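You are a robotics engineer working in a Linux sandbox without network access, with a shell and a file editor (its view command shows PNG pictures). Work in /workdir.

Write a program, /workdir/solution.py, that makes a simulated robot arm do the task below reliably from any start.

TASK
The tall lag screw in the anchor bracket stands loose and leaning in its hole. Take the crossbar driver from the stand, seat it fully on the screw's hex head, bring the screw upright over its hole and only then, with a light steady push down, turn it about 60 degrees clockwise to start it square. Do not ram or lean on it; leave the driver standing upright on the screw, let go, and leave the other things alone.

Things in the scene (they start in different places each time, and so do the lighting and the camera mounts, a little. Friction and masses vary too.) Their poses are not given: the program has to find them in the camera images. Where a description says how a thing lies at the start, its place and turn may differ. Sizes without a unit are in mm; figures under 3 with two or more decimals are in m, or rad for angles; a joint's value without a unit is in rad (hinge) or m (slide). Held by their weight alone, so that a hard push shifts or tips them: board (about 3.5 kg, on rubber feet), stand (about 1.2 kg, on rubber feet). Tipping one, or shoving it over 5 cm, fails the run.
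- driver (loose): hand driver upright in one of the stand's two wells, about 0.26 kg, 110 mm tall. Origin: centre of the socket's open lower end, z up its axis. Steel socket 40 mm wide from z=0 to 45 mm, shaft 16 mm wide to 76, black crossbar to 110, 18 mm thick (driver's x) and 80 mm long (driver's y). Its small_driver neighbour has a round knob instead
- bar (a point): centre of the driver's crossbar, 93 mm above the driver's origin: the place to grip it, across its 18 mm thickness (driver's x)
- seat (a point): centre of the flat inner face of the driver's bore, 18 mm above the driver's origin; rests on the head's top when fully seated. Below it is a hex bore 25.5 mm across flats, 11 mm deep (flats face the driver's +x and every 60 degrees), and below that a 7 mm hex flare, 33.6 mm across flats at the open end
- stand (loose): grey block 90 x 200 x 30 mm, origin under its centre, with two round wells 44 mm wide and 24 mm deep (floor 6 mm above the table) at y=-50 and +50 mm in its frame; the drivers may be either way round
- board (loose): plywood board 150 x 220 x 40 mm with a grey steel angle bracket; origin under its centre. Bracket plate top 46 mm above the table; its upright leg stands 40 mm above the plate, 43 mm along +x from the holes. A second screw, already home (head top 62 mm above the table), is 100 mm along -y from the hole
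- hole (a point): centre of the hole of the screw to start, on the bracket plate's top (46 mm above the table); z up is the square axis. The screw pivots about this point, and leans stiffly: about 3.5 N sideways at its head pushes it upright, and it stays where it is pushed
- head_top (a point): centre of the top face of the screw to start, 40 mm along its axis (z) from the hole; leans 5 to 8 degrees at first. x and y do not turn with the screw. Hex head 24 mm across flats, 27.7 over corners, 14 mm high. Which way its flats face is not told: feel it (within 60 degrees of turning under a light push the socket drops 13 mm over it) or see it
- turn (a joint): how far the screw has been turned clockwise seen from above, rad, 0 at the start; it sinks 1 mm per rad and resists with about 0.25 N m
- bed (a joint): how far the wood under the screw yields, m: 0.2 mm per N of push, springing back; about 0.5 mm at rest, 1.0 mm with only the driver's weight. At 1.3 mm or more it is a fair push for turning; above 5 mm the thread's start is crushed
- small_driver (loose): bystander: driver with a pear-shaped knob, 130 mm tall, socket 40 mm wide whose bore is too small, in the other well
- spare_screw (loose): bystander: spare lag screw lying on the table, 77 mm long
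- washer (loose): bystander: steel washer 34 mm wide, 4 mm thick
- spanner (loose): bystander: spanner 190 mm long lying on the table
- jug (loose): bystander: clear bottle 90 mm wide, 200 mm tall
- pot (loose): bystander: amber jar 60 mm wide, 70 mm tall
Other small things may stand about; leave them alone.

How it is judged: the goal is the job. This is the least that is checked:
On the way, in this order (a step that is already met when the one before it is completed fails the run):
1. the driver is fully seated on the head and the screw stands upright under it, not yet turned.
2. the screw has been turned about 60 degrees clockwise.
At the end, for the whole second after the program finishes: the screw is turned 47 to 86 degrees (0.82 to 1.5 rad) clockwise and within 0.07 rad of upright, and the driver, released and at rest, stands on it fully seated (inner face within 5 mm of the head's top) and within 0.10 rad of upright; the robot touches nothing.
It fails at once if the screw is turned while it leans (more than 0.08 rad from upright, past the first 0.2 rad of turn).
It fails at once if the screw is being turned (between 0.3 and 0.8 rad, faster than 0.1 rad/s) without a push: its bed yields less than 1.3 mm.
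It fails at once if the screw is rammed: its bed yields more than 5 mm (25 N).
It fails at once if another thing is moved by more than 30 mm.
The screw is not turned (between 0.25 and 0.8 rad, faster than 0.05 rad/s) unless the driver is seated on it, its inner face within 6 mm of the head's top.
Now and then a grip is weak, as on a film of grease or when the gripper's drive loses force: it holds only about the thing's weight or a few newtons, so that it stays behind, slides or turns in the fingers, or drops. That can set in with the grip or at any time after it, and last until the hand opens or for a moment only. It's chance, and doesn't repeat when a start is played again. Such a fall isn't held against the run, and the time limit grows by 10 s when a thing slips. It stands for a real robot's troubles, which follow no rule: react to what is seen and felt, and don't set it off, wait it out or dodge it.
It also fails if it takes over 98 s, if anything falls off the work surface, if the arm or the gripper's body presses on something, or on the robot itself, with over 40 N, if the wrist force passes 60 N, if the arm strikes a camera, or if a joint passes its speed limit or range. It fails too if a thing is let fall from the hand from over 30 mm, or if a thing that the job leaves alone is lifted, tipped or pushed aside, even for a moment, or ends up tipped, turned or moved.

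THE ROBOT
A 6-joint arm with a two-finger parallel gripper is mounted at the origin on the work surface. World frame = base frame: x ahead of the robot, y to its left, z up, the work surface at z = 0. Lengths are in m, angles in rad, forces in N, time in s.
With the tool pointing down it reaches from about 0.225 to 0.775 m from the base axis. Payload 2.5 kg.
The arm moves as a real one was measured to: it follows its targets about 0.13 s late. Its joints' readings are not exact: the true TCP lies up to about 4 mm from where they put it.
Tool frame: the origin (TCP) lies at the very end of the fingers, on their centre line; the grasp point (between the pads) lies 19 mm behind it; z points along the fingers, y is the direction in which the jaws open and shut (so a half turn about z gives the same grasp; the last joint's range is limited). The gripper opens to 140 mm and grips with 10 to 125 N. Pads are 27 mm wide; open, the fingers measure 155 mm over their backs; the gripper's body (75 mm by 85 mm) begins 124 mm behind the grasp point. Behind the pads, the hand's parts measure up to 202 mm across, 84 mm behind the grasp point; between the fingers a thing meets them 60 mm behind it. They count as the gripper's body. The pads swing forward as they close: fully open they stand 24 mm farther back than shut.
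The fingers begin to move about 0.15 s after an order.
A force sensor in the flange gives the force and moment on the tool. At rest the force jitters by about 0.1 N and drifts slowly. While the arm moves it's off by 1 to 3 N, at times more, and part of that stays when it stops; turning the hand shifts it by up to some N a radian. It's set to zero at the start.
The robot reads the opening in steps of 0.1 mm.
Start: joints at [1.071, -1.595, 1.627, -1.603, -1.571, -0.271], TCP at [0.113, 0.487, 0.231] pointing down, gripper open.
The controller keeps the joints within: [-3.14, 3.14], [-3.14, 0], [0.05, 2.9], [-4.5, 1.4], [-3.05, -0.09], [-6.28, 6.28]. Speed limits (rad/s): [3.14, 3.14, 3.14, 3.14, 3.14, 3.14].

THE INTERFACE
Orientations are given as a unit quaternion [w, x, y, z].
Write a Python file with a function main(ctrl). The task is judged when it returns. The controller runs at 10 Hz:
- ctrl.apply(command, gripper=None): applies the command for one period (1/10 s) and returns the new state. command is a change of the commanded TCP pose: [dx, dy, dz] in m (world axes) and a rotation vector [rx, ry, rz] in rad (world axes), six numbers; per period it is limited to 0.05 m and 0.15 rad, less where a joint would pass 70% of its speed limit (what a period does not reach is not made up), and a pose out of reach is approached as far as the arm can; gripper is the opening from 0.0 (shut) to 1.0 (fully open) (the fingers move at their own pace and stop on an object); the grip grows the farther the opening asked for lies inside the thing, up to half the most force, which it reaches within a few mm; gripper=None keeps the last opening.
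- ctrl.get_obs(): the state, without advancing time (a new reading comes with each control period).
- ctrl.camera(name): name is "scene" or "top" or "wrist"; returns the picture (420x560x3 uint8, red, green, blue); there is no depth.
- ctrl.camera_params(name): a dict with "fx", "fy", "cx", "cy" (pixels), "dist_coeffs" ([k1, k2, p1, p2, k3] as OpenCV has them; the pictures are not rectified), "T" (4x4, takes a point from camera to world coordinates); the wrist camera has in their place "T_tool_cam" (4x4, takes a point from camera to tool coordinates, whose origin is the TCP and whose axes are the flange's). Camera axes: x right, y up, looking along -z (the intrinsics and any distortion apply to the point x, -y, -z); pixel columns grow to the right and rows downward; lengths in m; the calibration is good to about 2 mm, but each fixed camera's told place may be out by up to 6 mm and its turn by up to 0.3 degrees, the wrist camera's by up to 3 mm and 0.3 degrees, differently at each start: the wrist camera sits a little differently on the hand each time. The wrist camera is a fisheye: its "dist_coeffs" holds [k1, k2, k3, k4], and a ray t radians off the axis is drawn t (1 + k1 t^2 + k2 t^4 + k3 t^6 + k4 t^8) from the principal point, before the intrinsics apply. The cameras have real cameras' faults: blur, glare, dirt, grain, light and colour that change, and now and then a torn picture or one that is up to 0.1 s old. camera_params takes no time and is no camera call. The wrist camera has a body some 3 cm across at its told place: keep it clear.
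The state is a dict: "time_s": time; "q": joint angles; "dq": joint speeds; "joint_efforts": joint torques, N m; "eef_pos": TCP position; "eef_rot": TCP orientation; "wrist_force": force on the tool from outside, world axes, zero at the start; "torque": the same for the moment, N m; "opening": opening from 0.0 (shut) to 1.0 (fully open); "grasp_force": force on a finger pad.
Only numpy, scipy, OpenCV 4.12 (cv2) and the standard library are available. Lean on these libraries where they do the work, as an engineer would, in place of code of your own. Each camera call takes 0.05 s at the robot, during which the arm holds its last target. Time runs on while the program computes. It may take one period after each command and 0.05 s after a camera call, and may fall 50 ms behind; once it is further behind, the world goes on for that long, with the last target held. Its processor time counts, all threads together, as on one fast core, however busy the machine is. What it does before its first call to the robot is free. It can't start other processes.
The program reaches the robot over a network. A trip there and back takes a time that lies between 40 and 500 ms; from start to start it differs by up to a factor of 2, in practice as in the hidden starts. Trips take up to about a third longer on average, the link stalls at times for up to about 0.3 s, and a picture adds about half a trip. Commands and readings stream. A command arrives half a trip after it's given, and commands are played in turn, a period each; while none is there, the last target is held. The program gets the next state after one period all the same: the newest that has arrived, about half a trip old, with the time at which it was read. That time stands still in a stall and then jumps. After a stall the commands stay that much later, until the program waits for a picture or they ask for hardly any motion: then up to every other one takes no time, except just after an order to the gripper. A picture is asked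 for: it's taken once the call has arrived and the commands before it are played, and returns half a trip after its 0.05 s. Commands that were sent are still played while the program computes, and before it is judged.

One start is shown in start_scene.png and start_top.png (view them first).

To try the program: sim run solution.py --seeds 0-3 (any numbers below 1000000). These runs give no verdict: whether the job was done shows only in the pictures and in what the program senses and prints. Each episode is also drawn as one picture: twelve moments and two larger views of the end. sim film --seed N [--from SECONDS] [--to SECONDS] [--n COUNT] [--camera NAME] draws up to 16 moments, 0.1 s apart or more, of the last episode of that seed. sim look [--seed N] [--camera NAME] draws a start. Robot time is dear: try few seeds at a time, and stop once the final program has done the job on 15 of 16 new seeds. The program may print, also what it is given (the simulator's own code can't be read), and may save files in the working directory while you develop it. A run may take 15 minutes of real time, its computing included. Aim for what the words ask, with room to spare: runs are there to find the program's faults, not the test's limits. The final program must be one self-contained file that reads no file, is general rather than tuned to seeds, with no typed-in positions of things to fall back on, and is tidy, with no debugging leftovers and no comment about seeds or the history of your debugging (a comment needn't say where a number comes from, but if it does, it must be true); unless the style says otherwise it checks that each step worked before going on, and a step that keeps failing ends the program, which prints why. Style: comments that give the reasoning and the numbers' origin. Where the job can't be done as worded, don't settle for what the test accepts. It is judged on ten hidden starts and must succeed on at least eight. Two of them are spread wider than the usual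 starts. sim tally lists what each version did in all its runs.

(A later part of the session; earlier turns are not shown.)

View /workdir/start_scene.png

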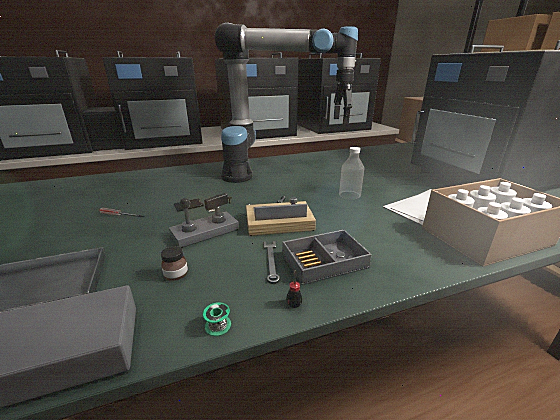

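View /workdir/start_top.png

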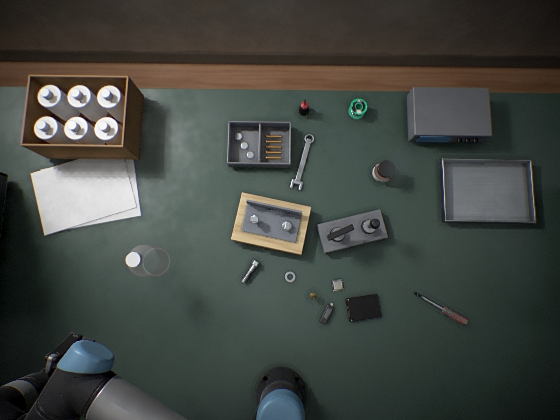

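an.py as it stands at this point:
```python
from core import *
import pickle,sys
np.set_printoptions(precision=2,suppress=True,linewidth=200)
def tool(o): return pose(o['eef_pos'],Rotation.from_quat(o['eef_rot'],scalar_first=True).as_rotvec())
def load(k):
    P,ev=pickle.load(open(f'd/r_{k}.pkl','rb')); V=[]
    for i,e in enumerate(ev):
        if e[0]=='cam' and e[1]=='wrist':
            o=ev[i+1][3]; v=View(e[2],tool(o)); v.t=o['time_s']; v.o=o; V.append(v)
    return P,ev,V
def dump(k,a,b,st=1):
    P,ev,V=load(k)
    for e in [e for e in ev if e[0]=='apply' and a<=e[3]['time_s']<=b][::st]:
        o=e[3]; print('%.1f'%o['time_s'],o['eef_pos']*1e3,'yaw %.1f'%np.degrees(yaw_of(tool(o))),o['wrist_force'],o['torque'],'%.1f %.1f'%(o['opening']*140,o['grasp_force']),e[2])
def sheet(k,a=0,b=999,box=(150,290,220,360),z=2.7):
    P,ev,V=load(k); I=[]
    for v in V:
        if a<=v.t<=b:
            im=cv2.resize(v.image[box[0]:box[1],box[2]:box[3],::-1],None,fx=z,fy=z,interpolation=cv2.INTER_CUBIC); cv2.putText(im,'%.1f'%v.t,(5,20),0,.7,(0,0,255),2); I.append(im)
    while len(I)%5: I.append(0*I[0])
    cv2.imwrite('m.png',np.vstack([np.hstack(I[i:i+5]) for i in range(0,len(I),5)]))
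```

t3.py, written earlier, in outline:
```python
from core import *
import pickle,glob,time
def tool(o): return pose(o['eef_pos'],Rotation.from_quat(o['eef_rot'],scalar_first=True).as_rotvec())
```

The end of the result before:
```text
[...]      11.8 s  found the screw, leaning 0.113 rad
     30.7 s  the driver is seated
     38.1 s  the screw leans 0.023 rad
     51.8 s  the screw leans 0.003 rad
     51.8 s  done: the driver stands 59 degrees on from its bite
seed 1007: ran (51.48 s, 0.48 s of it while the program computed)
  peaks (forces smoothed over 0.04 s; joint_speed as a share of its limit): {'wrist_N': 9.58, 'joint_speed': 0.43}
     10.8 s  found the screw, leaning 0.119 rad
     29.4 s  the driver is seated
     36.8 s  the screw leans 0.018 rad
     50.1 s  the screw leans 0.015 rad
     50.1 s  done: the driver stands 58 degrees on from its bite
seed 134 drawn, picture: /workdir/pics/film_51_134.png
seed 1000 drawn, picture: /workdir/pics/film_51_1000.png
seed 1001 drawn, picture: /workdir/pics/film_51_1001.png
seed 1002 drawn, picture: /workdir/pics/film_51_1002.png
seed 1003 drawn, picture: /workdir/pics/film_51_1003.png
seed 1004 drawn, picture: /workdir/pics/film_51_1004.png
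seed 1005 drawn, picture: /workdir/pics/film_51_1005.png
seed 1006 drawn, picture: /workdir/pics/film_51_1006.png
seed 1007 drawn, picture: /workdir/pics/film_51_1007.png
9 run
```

```bash
cd /workdir; sim run solution.py --seeds 1008-1015 | grep -v -e printed
```

View /workdir/pics/film_51_1001.png

```text
seed 1008: ran (52.01 s, 0.31 s of it while the program computed)
  peaks (forces smoothed over 0.04 s; joint_speed as a share of its limit): {'wrist_N': 9.5, 'joint_speed': 0.43}
     11.5 s  found the screw, leaning 0.113 rad
     29.7 s  the driver is seated
     37.1 s  the screw leans 0.021 rad
     50.6 s  the screw leans 0.020 rad
     50.6 s  done: the driver stands 58 degrees on from its bite
seed 1009: ran (52.93 s, 0.33 s of it while the program computed)
  peaks (forces smoothed over 0.04 s; joint_speed as a share of its limit): {'wrist_N': 9.62, 'joint_speed': 0.45}
     11.6 s  found the screw, leaning 0.116 rad
     30.1 s  the driver is seated
     37.8 s  the screw leans 0.012 rad
     51.5 s  the screw leans 0.011 rad
     51.5 s  done: the driver stands 59 degrees on from its bite
seed 1010: ran (51.6 s, 0.42 s of it while the program computed)
  peaks (forces smoothed over 0.04 s; joint_speed as a share of its limit): {'wrist_N': 9.49, 'joint_speed': 0.45}
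     11.4 s  found the screw, leaning 0.106 rad
     28.9 s  the driver is seated
     36.6 s  the screw leans 0.009 rad
     50.2 s  the screw leans 0.008 rad
     50.2 s  done: the driver stands 59 degrees on from its bite
seed 1011: ran (50.67 s, 0.4 s of it while the program computed)
  peaks (forces smoothed over 0.04 s; joint_speed as a share of its limit): {'wrist_N': 9.34, 'joint_speed': 0.47}
     11.2 s  found the screw, leaning 0.108 rad
     28.5 s  the driver is seated
     35.8 s  the screw leans 0.019 rad
     49.3 s  the screw leans 0.012 rad
     49.3 s  done: the driver stands 58 degrees on from its bite
seed 1012: ran (51.08 s, 0.43 s of it while the program computed)
  peaks (forces smoothed over 0.04 s; joint_speed as a share of its limit): {'wrist_N': 10.48, 'joint_speed': 0.47}
     10.7 s  found the screw, leaning 0.108 rad
     28.6 s  the driver is seated
     36.2 s  the screw leans 0.021 rad
     49.7 s  the screw leans 0.019 rad
     49.7 s  done: the driver stands 58 degrees on from its bite
seed 1013: ran (71.05 s, 1.25 s of it while the program computed)
  peaks (forces smoothed over 0.04 s; joint_speed as a share of its limit): {'wrist_N': 8.71, 'joint_speed': 0.45}
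     11.3 s  found the screw, leaning 0.072 rad
     15.7 s  found the screw, leaning 0.141 rad
     27.4 s  the grip is too weak to lift the driver; letting go to grip again
     41.3 s  the socket stops short: feeling for the flats
     60.7 s  the socket does not go over the head; letting go to grip again
    Stopped: the driver has fallen and does not stand where it can be gripped
seed 1014: ran (55.07 s, 0.45 s of it while the program computed)
  peaks (forces smoothed over 0.04 s; joint_speed as a share of its limit): {'wrist_N': 10.02, 'joint_speed': 0.44}
     12.3 s  found the screw, leaning 0.114 rad
     31.7 s  the driver is seated
     39.5 s  the screw leans 0.012 rad
     53.6 s  the screw leans 0.009 rad
     53.6 s  done: the driver stands 59 degrees on from its bite
seed 1015: ran (51.95 s, 0.41 s of it while the program computed)
  peaks (forces smoothed over 0.04 s; joint_speed as a share of its limit): {'wrist_N': 9.14, 'joint_speed': 0.44}
     11.3 s  found the screw, leaning 0.104 rad
     30.1 s  the driver is seated
     37.3 s  the screw leans 0.013 rad
     50.6 s  the screw leans 0.016 rad
     50.6 s  done: the driver stands 58 degrees on from its bite
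seed 1008 drawn, picture: /workdir/pics/film_59_1008.png
seed 1009 drawn, picture: /workdir/pics/film_59_1009.png
seed 1010 drawn, picture: /workdir/pics/film_59_1010.png
seed 1011 drawn, picture: /workdir/pics/film_59_1011.png
seed 1012 drawn, picture: /workdir/pics/film_59_1012.png
seed 1013 drawn, picture: /workdir/pics/film_59_1013.png
seed 1014 drawn, picture: /workdir/pics/film_59_1014.png
seed 1015 drawn, picture: /workdir/pics/film_59_1015.png
8 run
```

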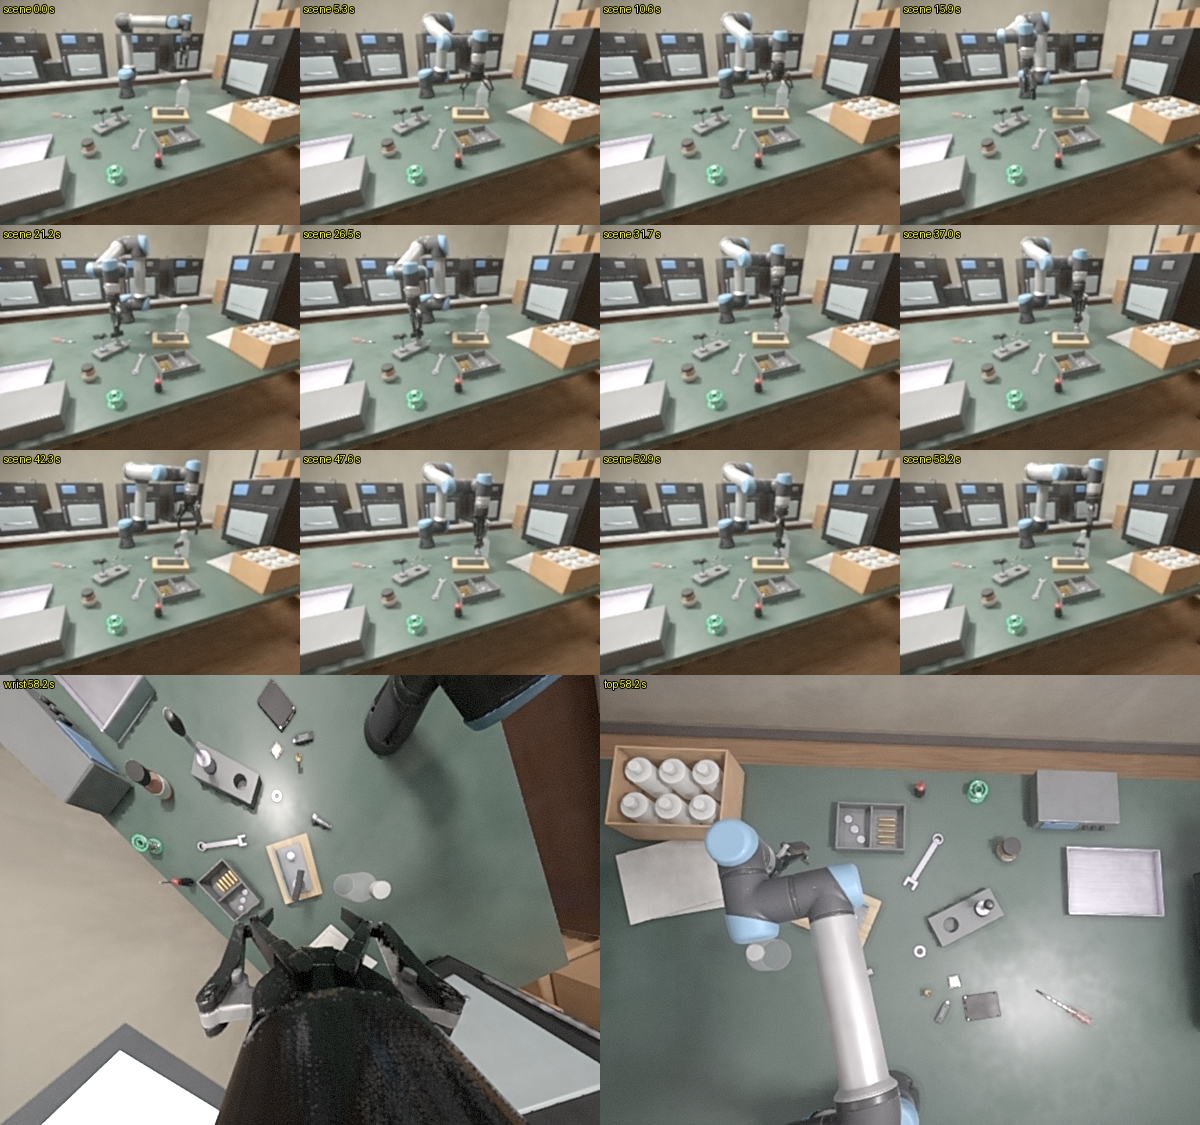

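View /workdir/pics/film_59_1013.png

```bash
cd /workdir; cat solution.py rec.py > dev.py; sim run dev.py --seeds 1013 | tee o.txt; k=$(grep key o.txt | awk '{print $2}'); python3 -c "
from an import *
sheet('$k',box=(120,280,200,360),z=2.4)"
```

View /workdir/m.png

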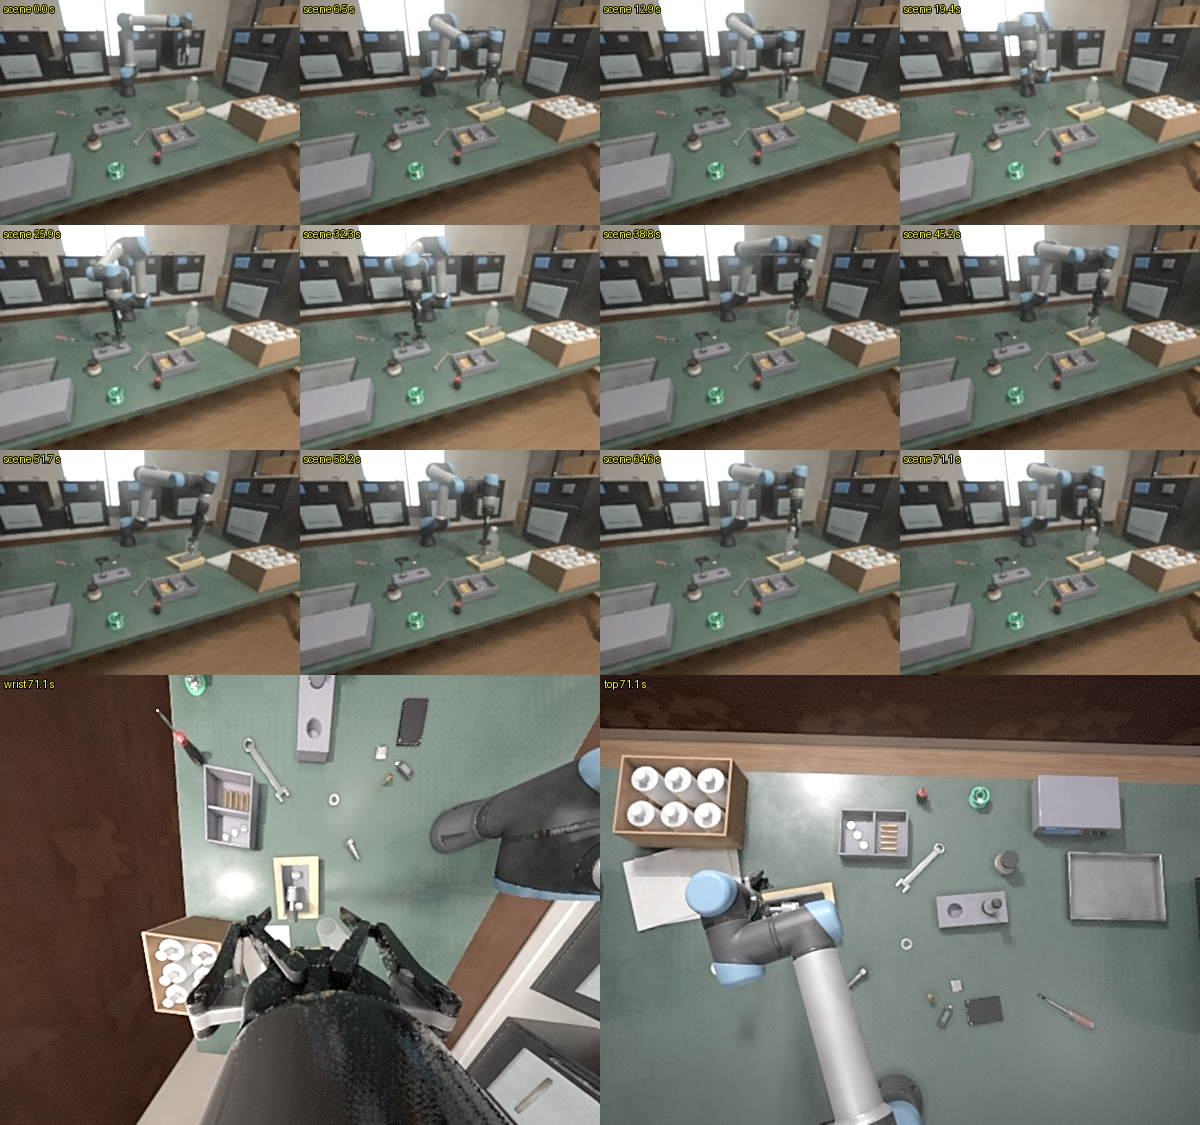

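```text
seed 1013: ran (63.56 s, 1.2 s of it while the program computed)
  peaks (forces smoothed over 0.04 s; joint_speed as a share of its limit): {'wrist_N': 8.76, 'joint_speed': 0.45}
  printed:
    key 23dbe202
     11.3 s  found the screw, leaning 0.071 rad
     15.9 s  found the screw, leaning 0.124 rad
     33.4 s  the socket stops short: feeling for the flats
     53.1 s  the socket does not go over the head; letting go to grip again
    Stopped: the driver has fallen and does not stand where it can be gripped
seed 1013 drawn, picture: /workdir/pics/film_60_1013.png
1 run
```

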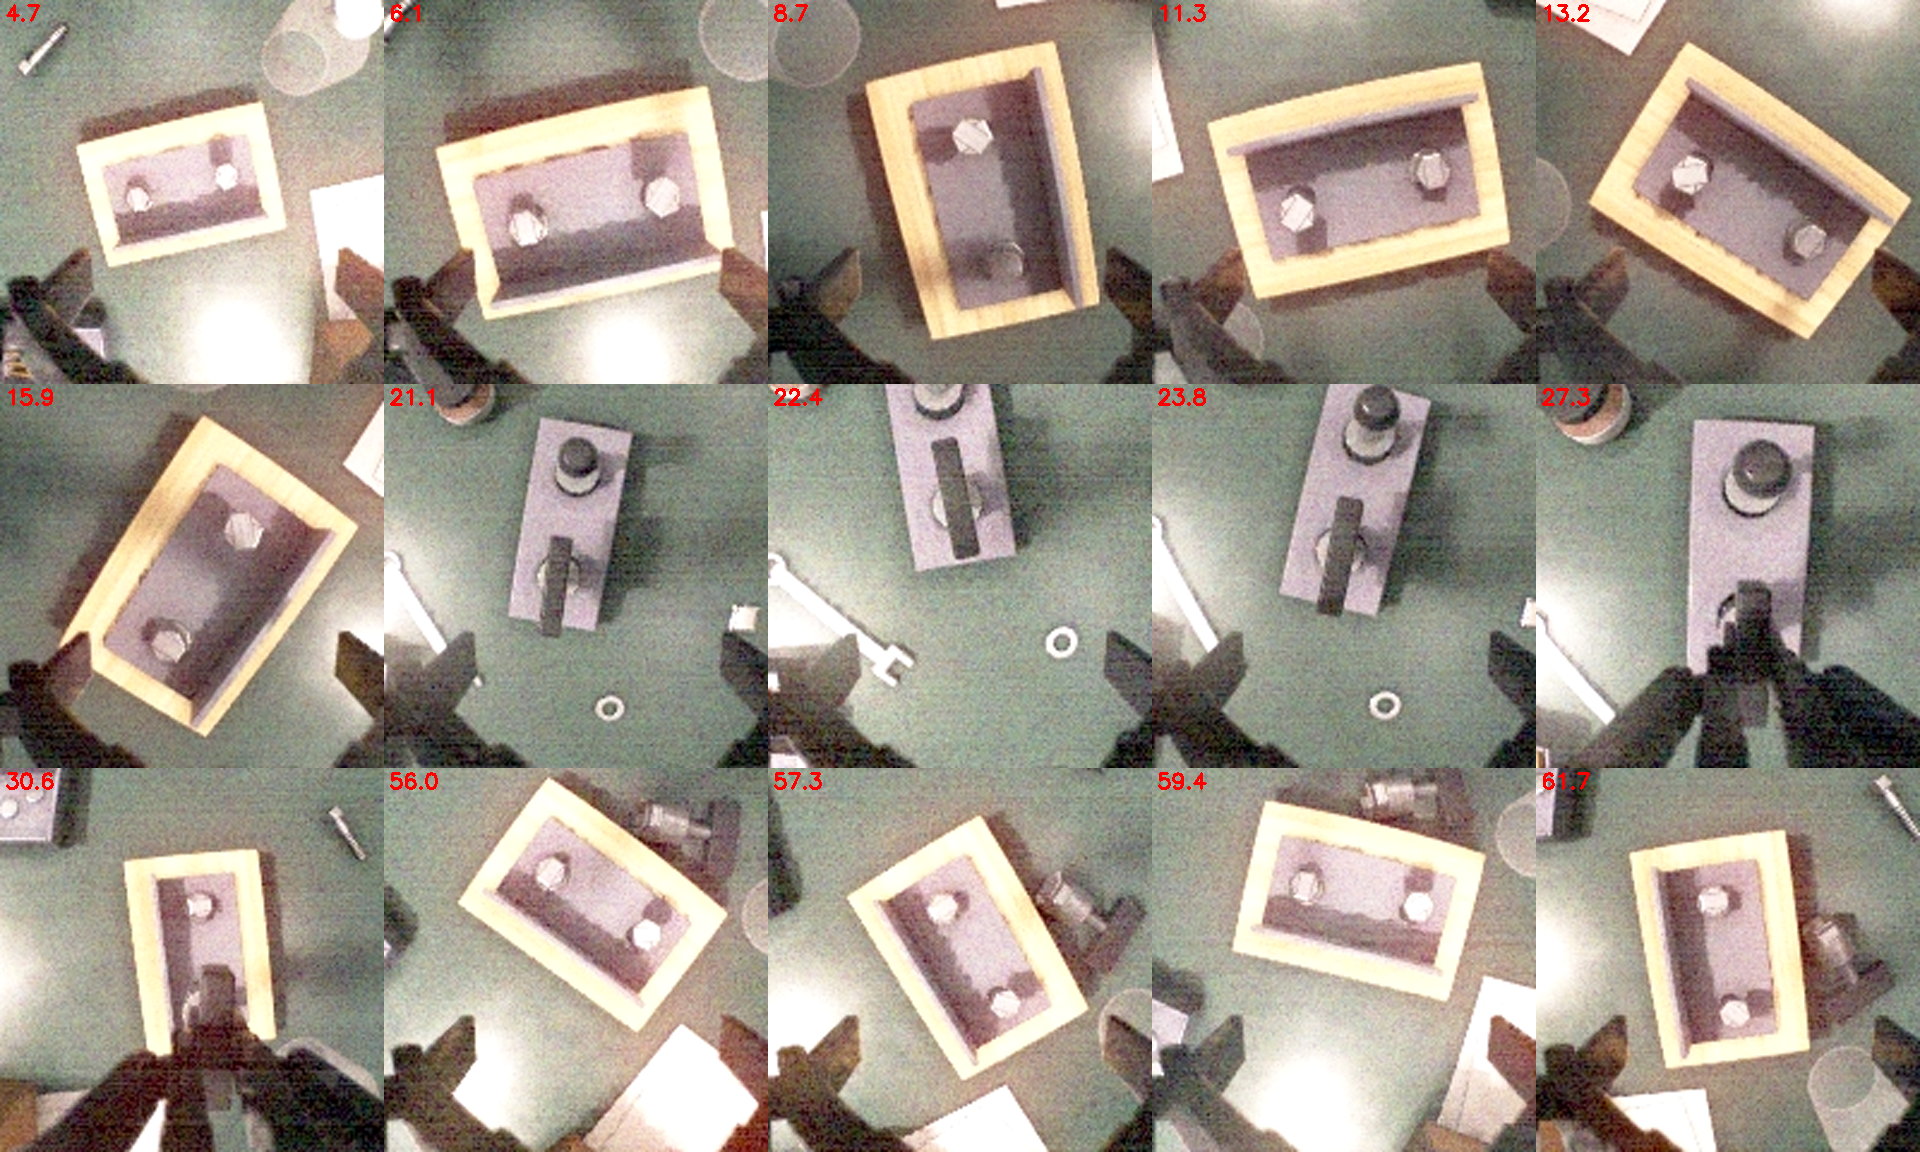

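```bash
cd /workdir; cat > t10.py <<'E'
from an import *
from t3 import crop
Y=np.radians(np.arange(-90,90,5)); k='23dbe202'
P,ev,V=load(k); eye=Eye(P['wrist']); top=np.median([e[2] for e in ev if e[0]=='cam' and e[1]=='top'],0); T=P['top']
b=find_rectangle(top,T,T['T'],(.3,0,.04),.56,BOARD,Y,wood,.005); g=eye.rough_place(V[0],b,BOARD,wood); print(b,g)
B,s=eye.fit_board(V[1:6]+V[:1],g); print(B[:3,3]*1e3,yaw_of(B),s,(np.linalg.inv(P['wrist']['T_tool_cam'])@eye.mount)[:3]*1e3,[v.grain for v in V[:6]]); print(np.allclose(B,eye.right_way_round(V[1:6],B)))
h=carry(B,HOLE); S,s=eye.fit_screw(V[1:6],h); print(S[:2,2]*40,s)
O=[crop(eye,v,carry(B,np.array([0,0,.04])),[carry(B,rectangle(BOARD,.04,.006)),carry(B,hex_head(HOME_HEAD)),carry(S,hex_head(.04*UP))],75,4) for v in V[:6]]
cv2.imwrite('m.png',np.vstack([np.hstack(O[:3]),np.hstack(O[3:])]))
dump(k,31.5,46,8); dump(k,48,55,2)
E
python3 t10.py
```

View /workdir/m.png

```text
(np.float64(0.5126379713664415), np.float64(0.2913504644464539), np.float64(0.17453292519943295)) (np.float64(0.5108966811123746), np.float64(0.2666731893081593), np.float64(0.17453292519943295))
[520.21 270.63   0.39] 0.1981907660339742 [0.7  0.67 0.68 0.69 0.68 0.69] [[1000.      1.12   -1.6     0.67]
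 [  -1.11  999.99    3.53    2.09]
 [   1.61   -3.53  999.99    0.03]] [np.float32(4.0038157), np.float32(4.447278), np.float32(3.7693558), np.float32(4.0572925), np.float32(3.8946934), np.float32(4.1033115)]
True
[4.01 2.86] [0.2  0.1  0.27 0.2  0.07]
31.6 [522.45 328.41 166.79] yaw -84.8 [ 5.28 -4.32 -4.09] [ 0.19 -0.3   0.12] 16.3 61.0 None
32.4 [522.06 328.12 162.15] yaw -84.8 [ 4.92 -4.09 -2.73] [ 0.21 -0.31  0.12] 16.3 61.0 None
33.1 [522.08 327.85 158.24] yaw -84.8 [ 5.65 -4.29  6.6 ] [ 0.01 -0.06  0.13] 16.3 62.1 None
34.0 [522.11 327.93 158.77] yaw -81.7 [ 5.71 -4.56  4.6 ] [ 0.16 -0.38  0.13] 16.3 61.8 None
34.8 [522.55 328.01 158.88] yaw -72.6 [ 7.73 -2.63  2.79] [ 0.61 -1.61  0.11] 16.3 61.6 None
35.5 [522.12 327.95 158.71] yaw -77.4 [ 4.79 -4.28  3.49] [ 0.24 -0.34  0.1 ] 16.3 61.8 None
36.3 [521.62 327.97 158.74] yaw -86.1 [ 2.13 -4.36  4.94] [-0.02  0.96  0.1 ] 16.3 61.8 None
37.1 [522.13 328.02 159.01] yaw -95.7 [ 5.51 -5.26  3.8 ] [ 0.34 -0.34  0.13] 16.3 61.8 None
38.0 [522.26 328.03 158.98] yaw -93.4 [ 6.94 -4.63  4.3 ] [ 0.4  -0.79  0.13] 16.3 61.8 None
38.8 [522.07 327.93 158.92] yaw -84.2 [ 5.19 -4.49  3.92] [ 0.16 -0.36  0.13] 16.3 61.7 None
39.5 [522.58 328.04 158.83] yaw -75.1 [ 9.11 -3.55  2.57] [ 0.57 -1.71  0.14] 16.3 61.7 None
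40.4 [522.48 328.06 158.69] yaw -66.0 [ 8.25 -2.55  2.69] [ 0.76 -1.46  0.08] 16.3 61.6 None
41.1 [522.92 328.26 158.62] yaw -56.9 [11.58  0.43  2.13] [ 1.46 -2.74  0.03] 16.2 61.5 None
42.0 [522.21 328.08 158.87] yaw -50.1 [ 6.82 -2.    3.78] [ 0.48 -0.61  0.07] 16.3 62.1 None
42.7 [521.89 327.99 158.97] yaw -58.9 [ 4.9  -3.42  3.47] [0.21 0.28 0.09] 16.3 62.1 None
43.5 [521.87 328.06 159.01] yaw -68.0 [ 5.57 -3.57  2.52] [0.29 0.22 0.1 ] 16.3 62.1 None
44.3 [521.64 327.9  158.56] yaw -77.0 [ 3.22 -4.53  4.89] [-0.04  0.89  0.11] 16.3 62.1 None
45.1 [521.61 327.93 158.76] yaw -86.3 [ 2.16 -5.29  4.9 ] [-0.11  1.03  0.13] 16.3 62.2 None
46.0 [521.93 327.97 159.07] yaw -95.5 [ 3.27 -5.37  2.95] [0.23 0.16 0.12] 16.3 62.1 None
48.0 [521.88 327.99 159.03] yaw -119.5 [ 2.04 -6.01  3.08] [0.23 0.24 0.11] 16.3 62.2 None
48.2 [521.5  327.76 174.54] yaw -120.7 [ 2.58 -4.61 -6.99] [ 0.23 -0.35  0.12] 16.2 61.3 None
48.5 [522.58 326.89 223.65] yaw -120.8 [ 2.98 -2.86 -0.18] [ 0.51 -0.33  0.1 ] 16.2 61.4 None
48.6 [521.5  294.82 233.2 ] yaw -120.9 [ 1.07 -6.11 -2.28] [-0.14 -0.1   0.11] 16.2 61.4 None
48.9 [520.27 272.29 231.72] yaw -120.9 [ 2.68 -5.45 -1.48] [-0.14  0.02  0.09] 16.2 61.4 None
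49.0 [520.29 270.83 215.46] yaw -120.8 [ 2.6  -5.86 -2.53] [-0.02 -0.02  0.14] 16.2 61.4 None
49.2 [520.25 270.75 187.9 ] yaw -120.8 [ 1.99 -6.53 -0.98] [-0.02 -0.01  0.11] 16.2 61.4 None
49.5 [520.06 270.7  161.5 ] yaw -120.8 [ 3.12 -5.08 -3.69] [-0.01 -0.02  0.12] 16.2 61.4 None
49.6 [519.96 270.67 148.37] yaw -120.8 [ 3.   -6.56 -2.83] [-0.01 -0.04  0.13] 16.2 61.4 None
49.9 [520.01 270.69 146.7 ] yaw -120.8 [ 3.32 -6.41 -2.23] [-0.02 -0.03  0.13] 16.2 61.4 None
50.0 [520.06 270.71 146.65] yaw -120.8 [ 3.11 -6.35 -2.35] [-0.03 -0.01  0.13] 16.2 61.4 None
50.2 [520.1  270.7  146.56] yaw -120.8 [ 3.07 -6.63 -2.01] [-0.02 -0.02  0.12] 16.2 61.4 None
50.5 [520.04 270.69 145.49] yaw -120.8 [ 3.38 -6.   -2.41] [-0.02 -0.03  0.12] 16.2 61.4 None
50.6 [520.06 270.7  144.84] yaw -120.8 [ 3.64 -5.63 -2.2 ] [-0.04 -0.01  0.11] 16.2 61.4 None
50.8 [520.04 270.66 144.15] yaw -120.8 [ 2.95 -6.12 -1.91] [-0.03 -0.02  0.12] 16.2 61.4 None
51.0 [520.06 270.68 143.31] yaw -120.8 [ 3.38 -6.6  -1.9 ] [-0.03 -0.01  0.14] 16.2 61.4 None
51.2 [520.05 270.71 142.71] yaw -120.8 [ 2.99 -6.7  -1.96] [-0.04 -0.    0.14] 16.2 61.4 None
51.4 [520.04 270.72 142.  ] yaw -120.8 [ 3.79 -6.68 -1.85] [-0.03 -0.02  0.15] 16.2 61.4 None
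51.6 [520.04 270.71 141.3 ] yaw -120.8 [ 3.67 -6.72 -2.39] [-0.02 -0.03  0.13] 16.2 61.4 None
51.8 [520.03 270.68 140.53] yaw -120.8 [ 3.39 -6.92 -2.56] [-0.03 -0.02  0.15] 16.2 61.4 None
52.0 [520.08 270.65 139.75] yaw -120.8 [ 3.36 -6.75 -2.51] [-0.03 -0.03  0.14] 16.2 61.4 None
52.2 [520.07 270.69 139.08] yaw -120.8 [ 3.58 -6.57 -2.72] [-0.03 -0.04  0.14] 16.2 61.4 None
52.5 [520.05 270.66 138.27] yaw -120.8 [ 3.26 -6.4  -2.63] [-0.02 -0.04  0.15] 16.2 61.4 None
52.6 [520.07 270.72 137.6 ] yaw -120.8 [ 3.27 -5.7  -3.03] [ 0.   -0.03  0.12] 16.2 61.4 None
52.9 [520.03 270.7  136.81] yaw -120.8 [ 3.57 -6.14 -2.7 ] [-0.02 -0.03  0.13] 16.2 61.4 None
53.0 [520.15 270.71 136.22] yaw -120.8 [ 3.32 -5.62  0.86] [-0.03  0.17  0.12] 16.3 61.7 None
53.2 [520.25 270.77 136.  ] yaw -120.8 [ 2.96 -5.65  3.57] [-0.08  0.37  0.11] 16.3 62.1 0.11287142857142857
53.5 [520.15 270.74 136.19] yaw -120.8 [ 3.86 -5.68  0.68] [-0.08  0.13  0.11] 16.3 61.7 0.12358571428571428
53.6 [520.13 270.72 136.16] yaw -120.8 [ 3.7  -5.99 -1.05] [-0.06  0.    0.13] 17.4 19.7 0.13429999999999997
53.9 [520.18 270.78 136.19] yaw -120.8 [ 3.95 -5.31  0.18] [0.1  0.01 0.13] 18.8 0.1 None
54.0 [520.12 270.77 136.14] yaw -120.8 [ 3.3  -4.94 -0.08] [0.22 0.12 0.12] 49.2 0.3 None
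54.2 [520.16 270.76 136.26] yaw -120.8 [ 3.91 -5.53 -0.14] [-0.02 -0.01  0.12] 50.0 0.0 None
54.4 [520.06 270.7  145.45] yaw -120.8 [ 3.03 -6.56 -1.16] [-0.03 -0.03  0.13] 50.0 0.0 None
54.6 [520.37 270.75 172.5 ] yaw -120.8 [ 3.46 -4.53 -1.05] [-0.   -0.04  0.12] 50.0 0.0 None
54.9 [520.55 271.08 201.47] yaw -120.9 [ 2.05 -6.56  0.76] [-0.16  0.06  0.12] 50.0 0.0 None
```

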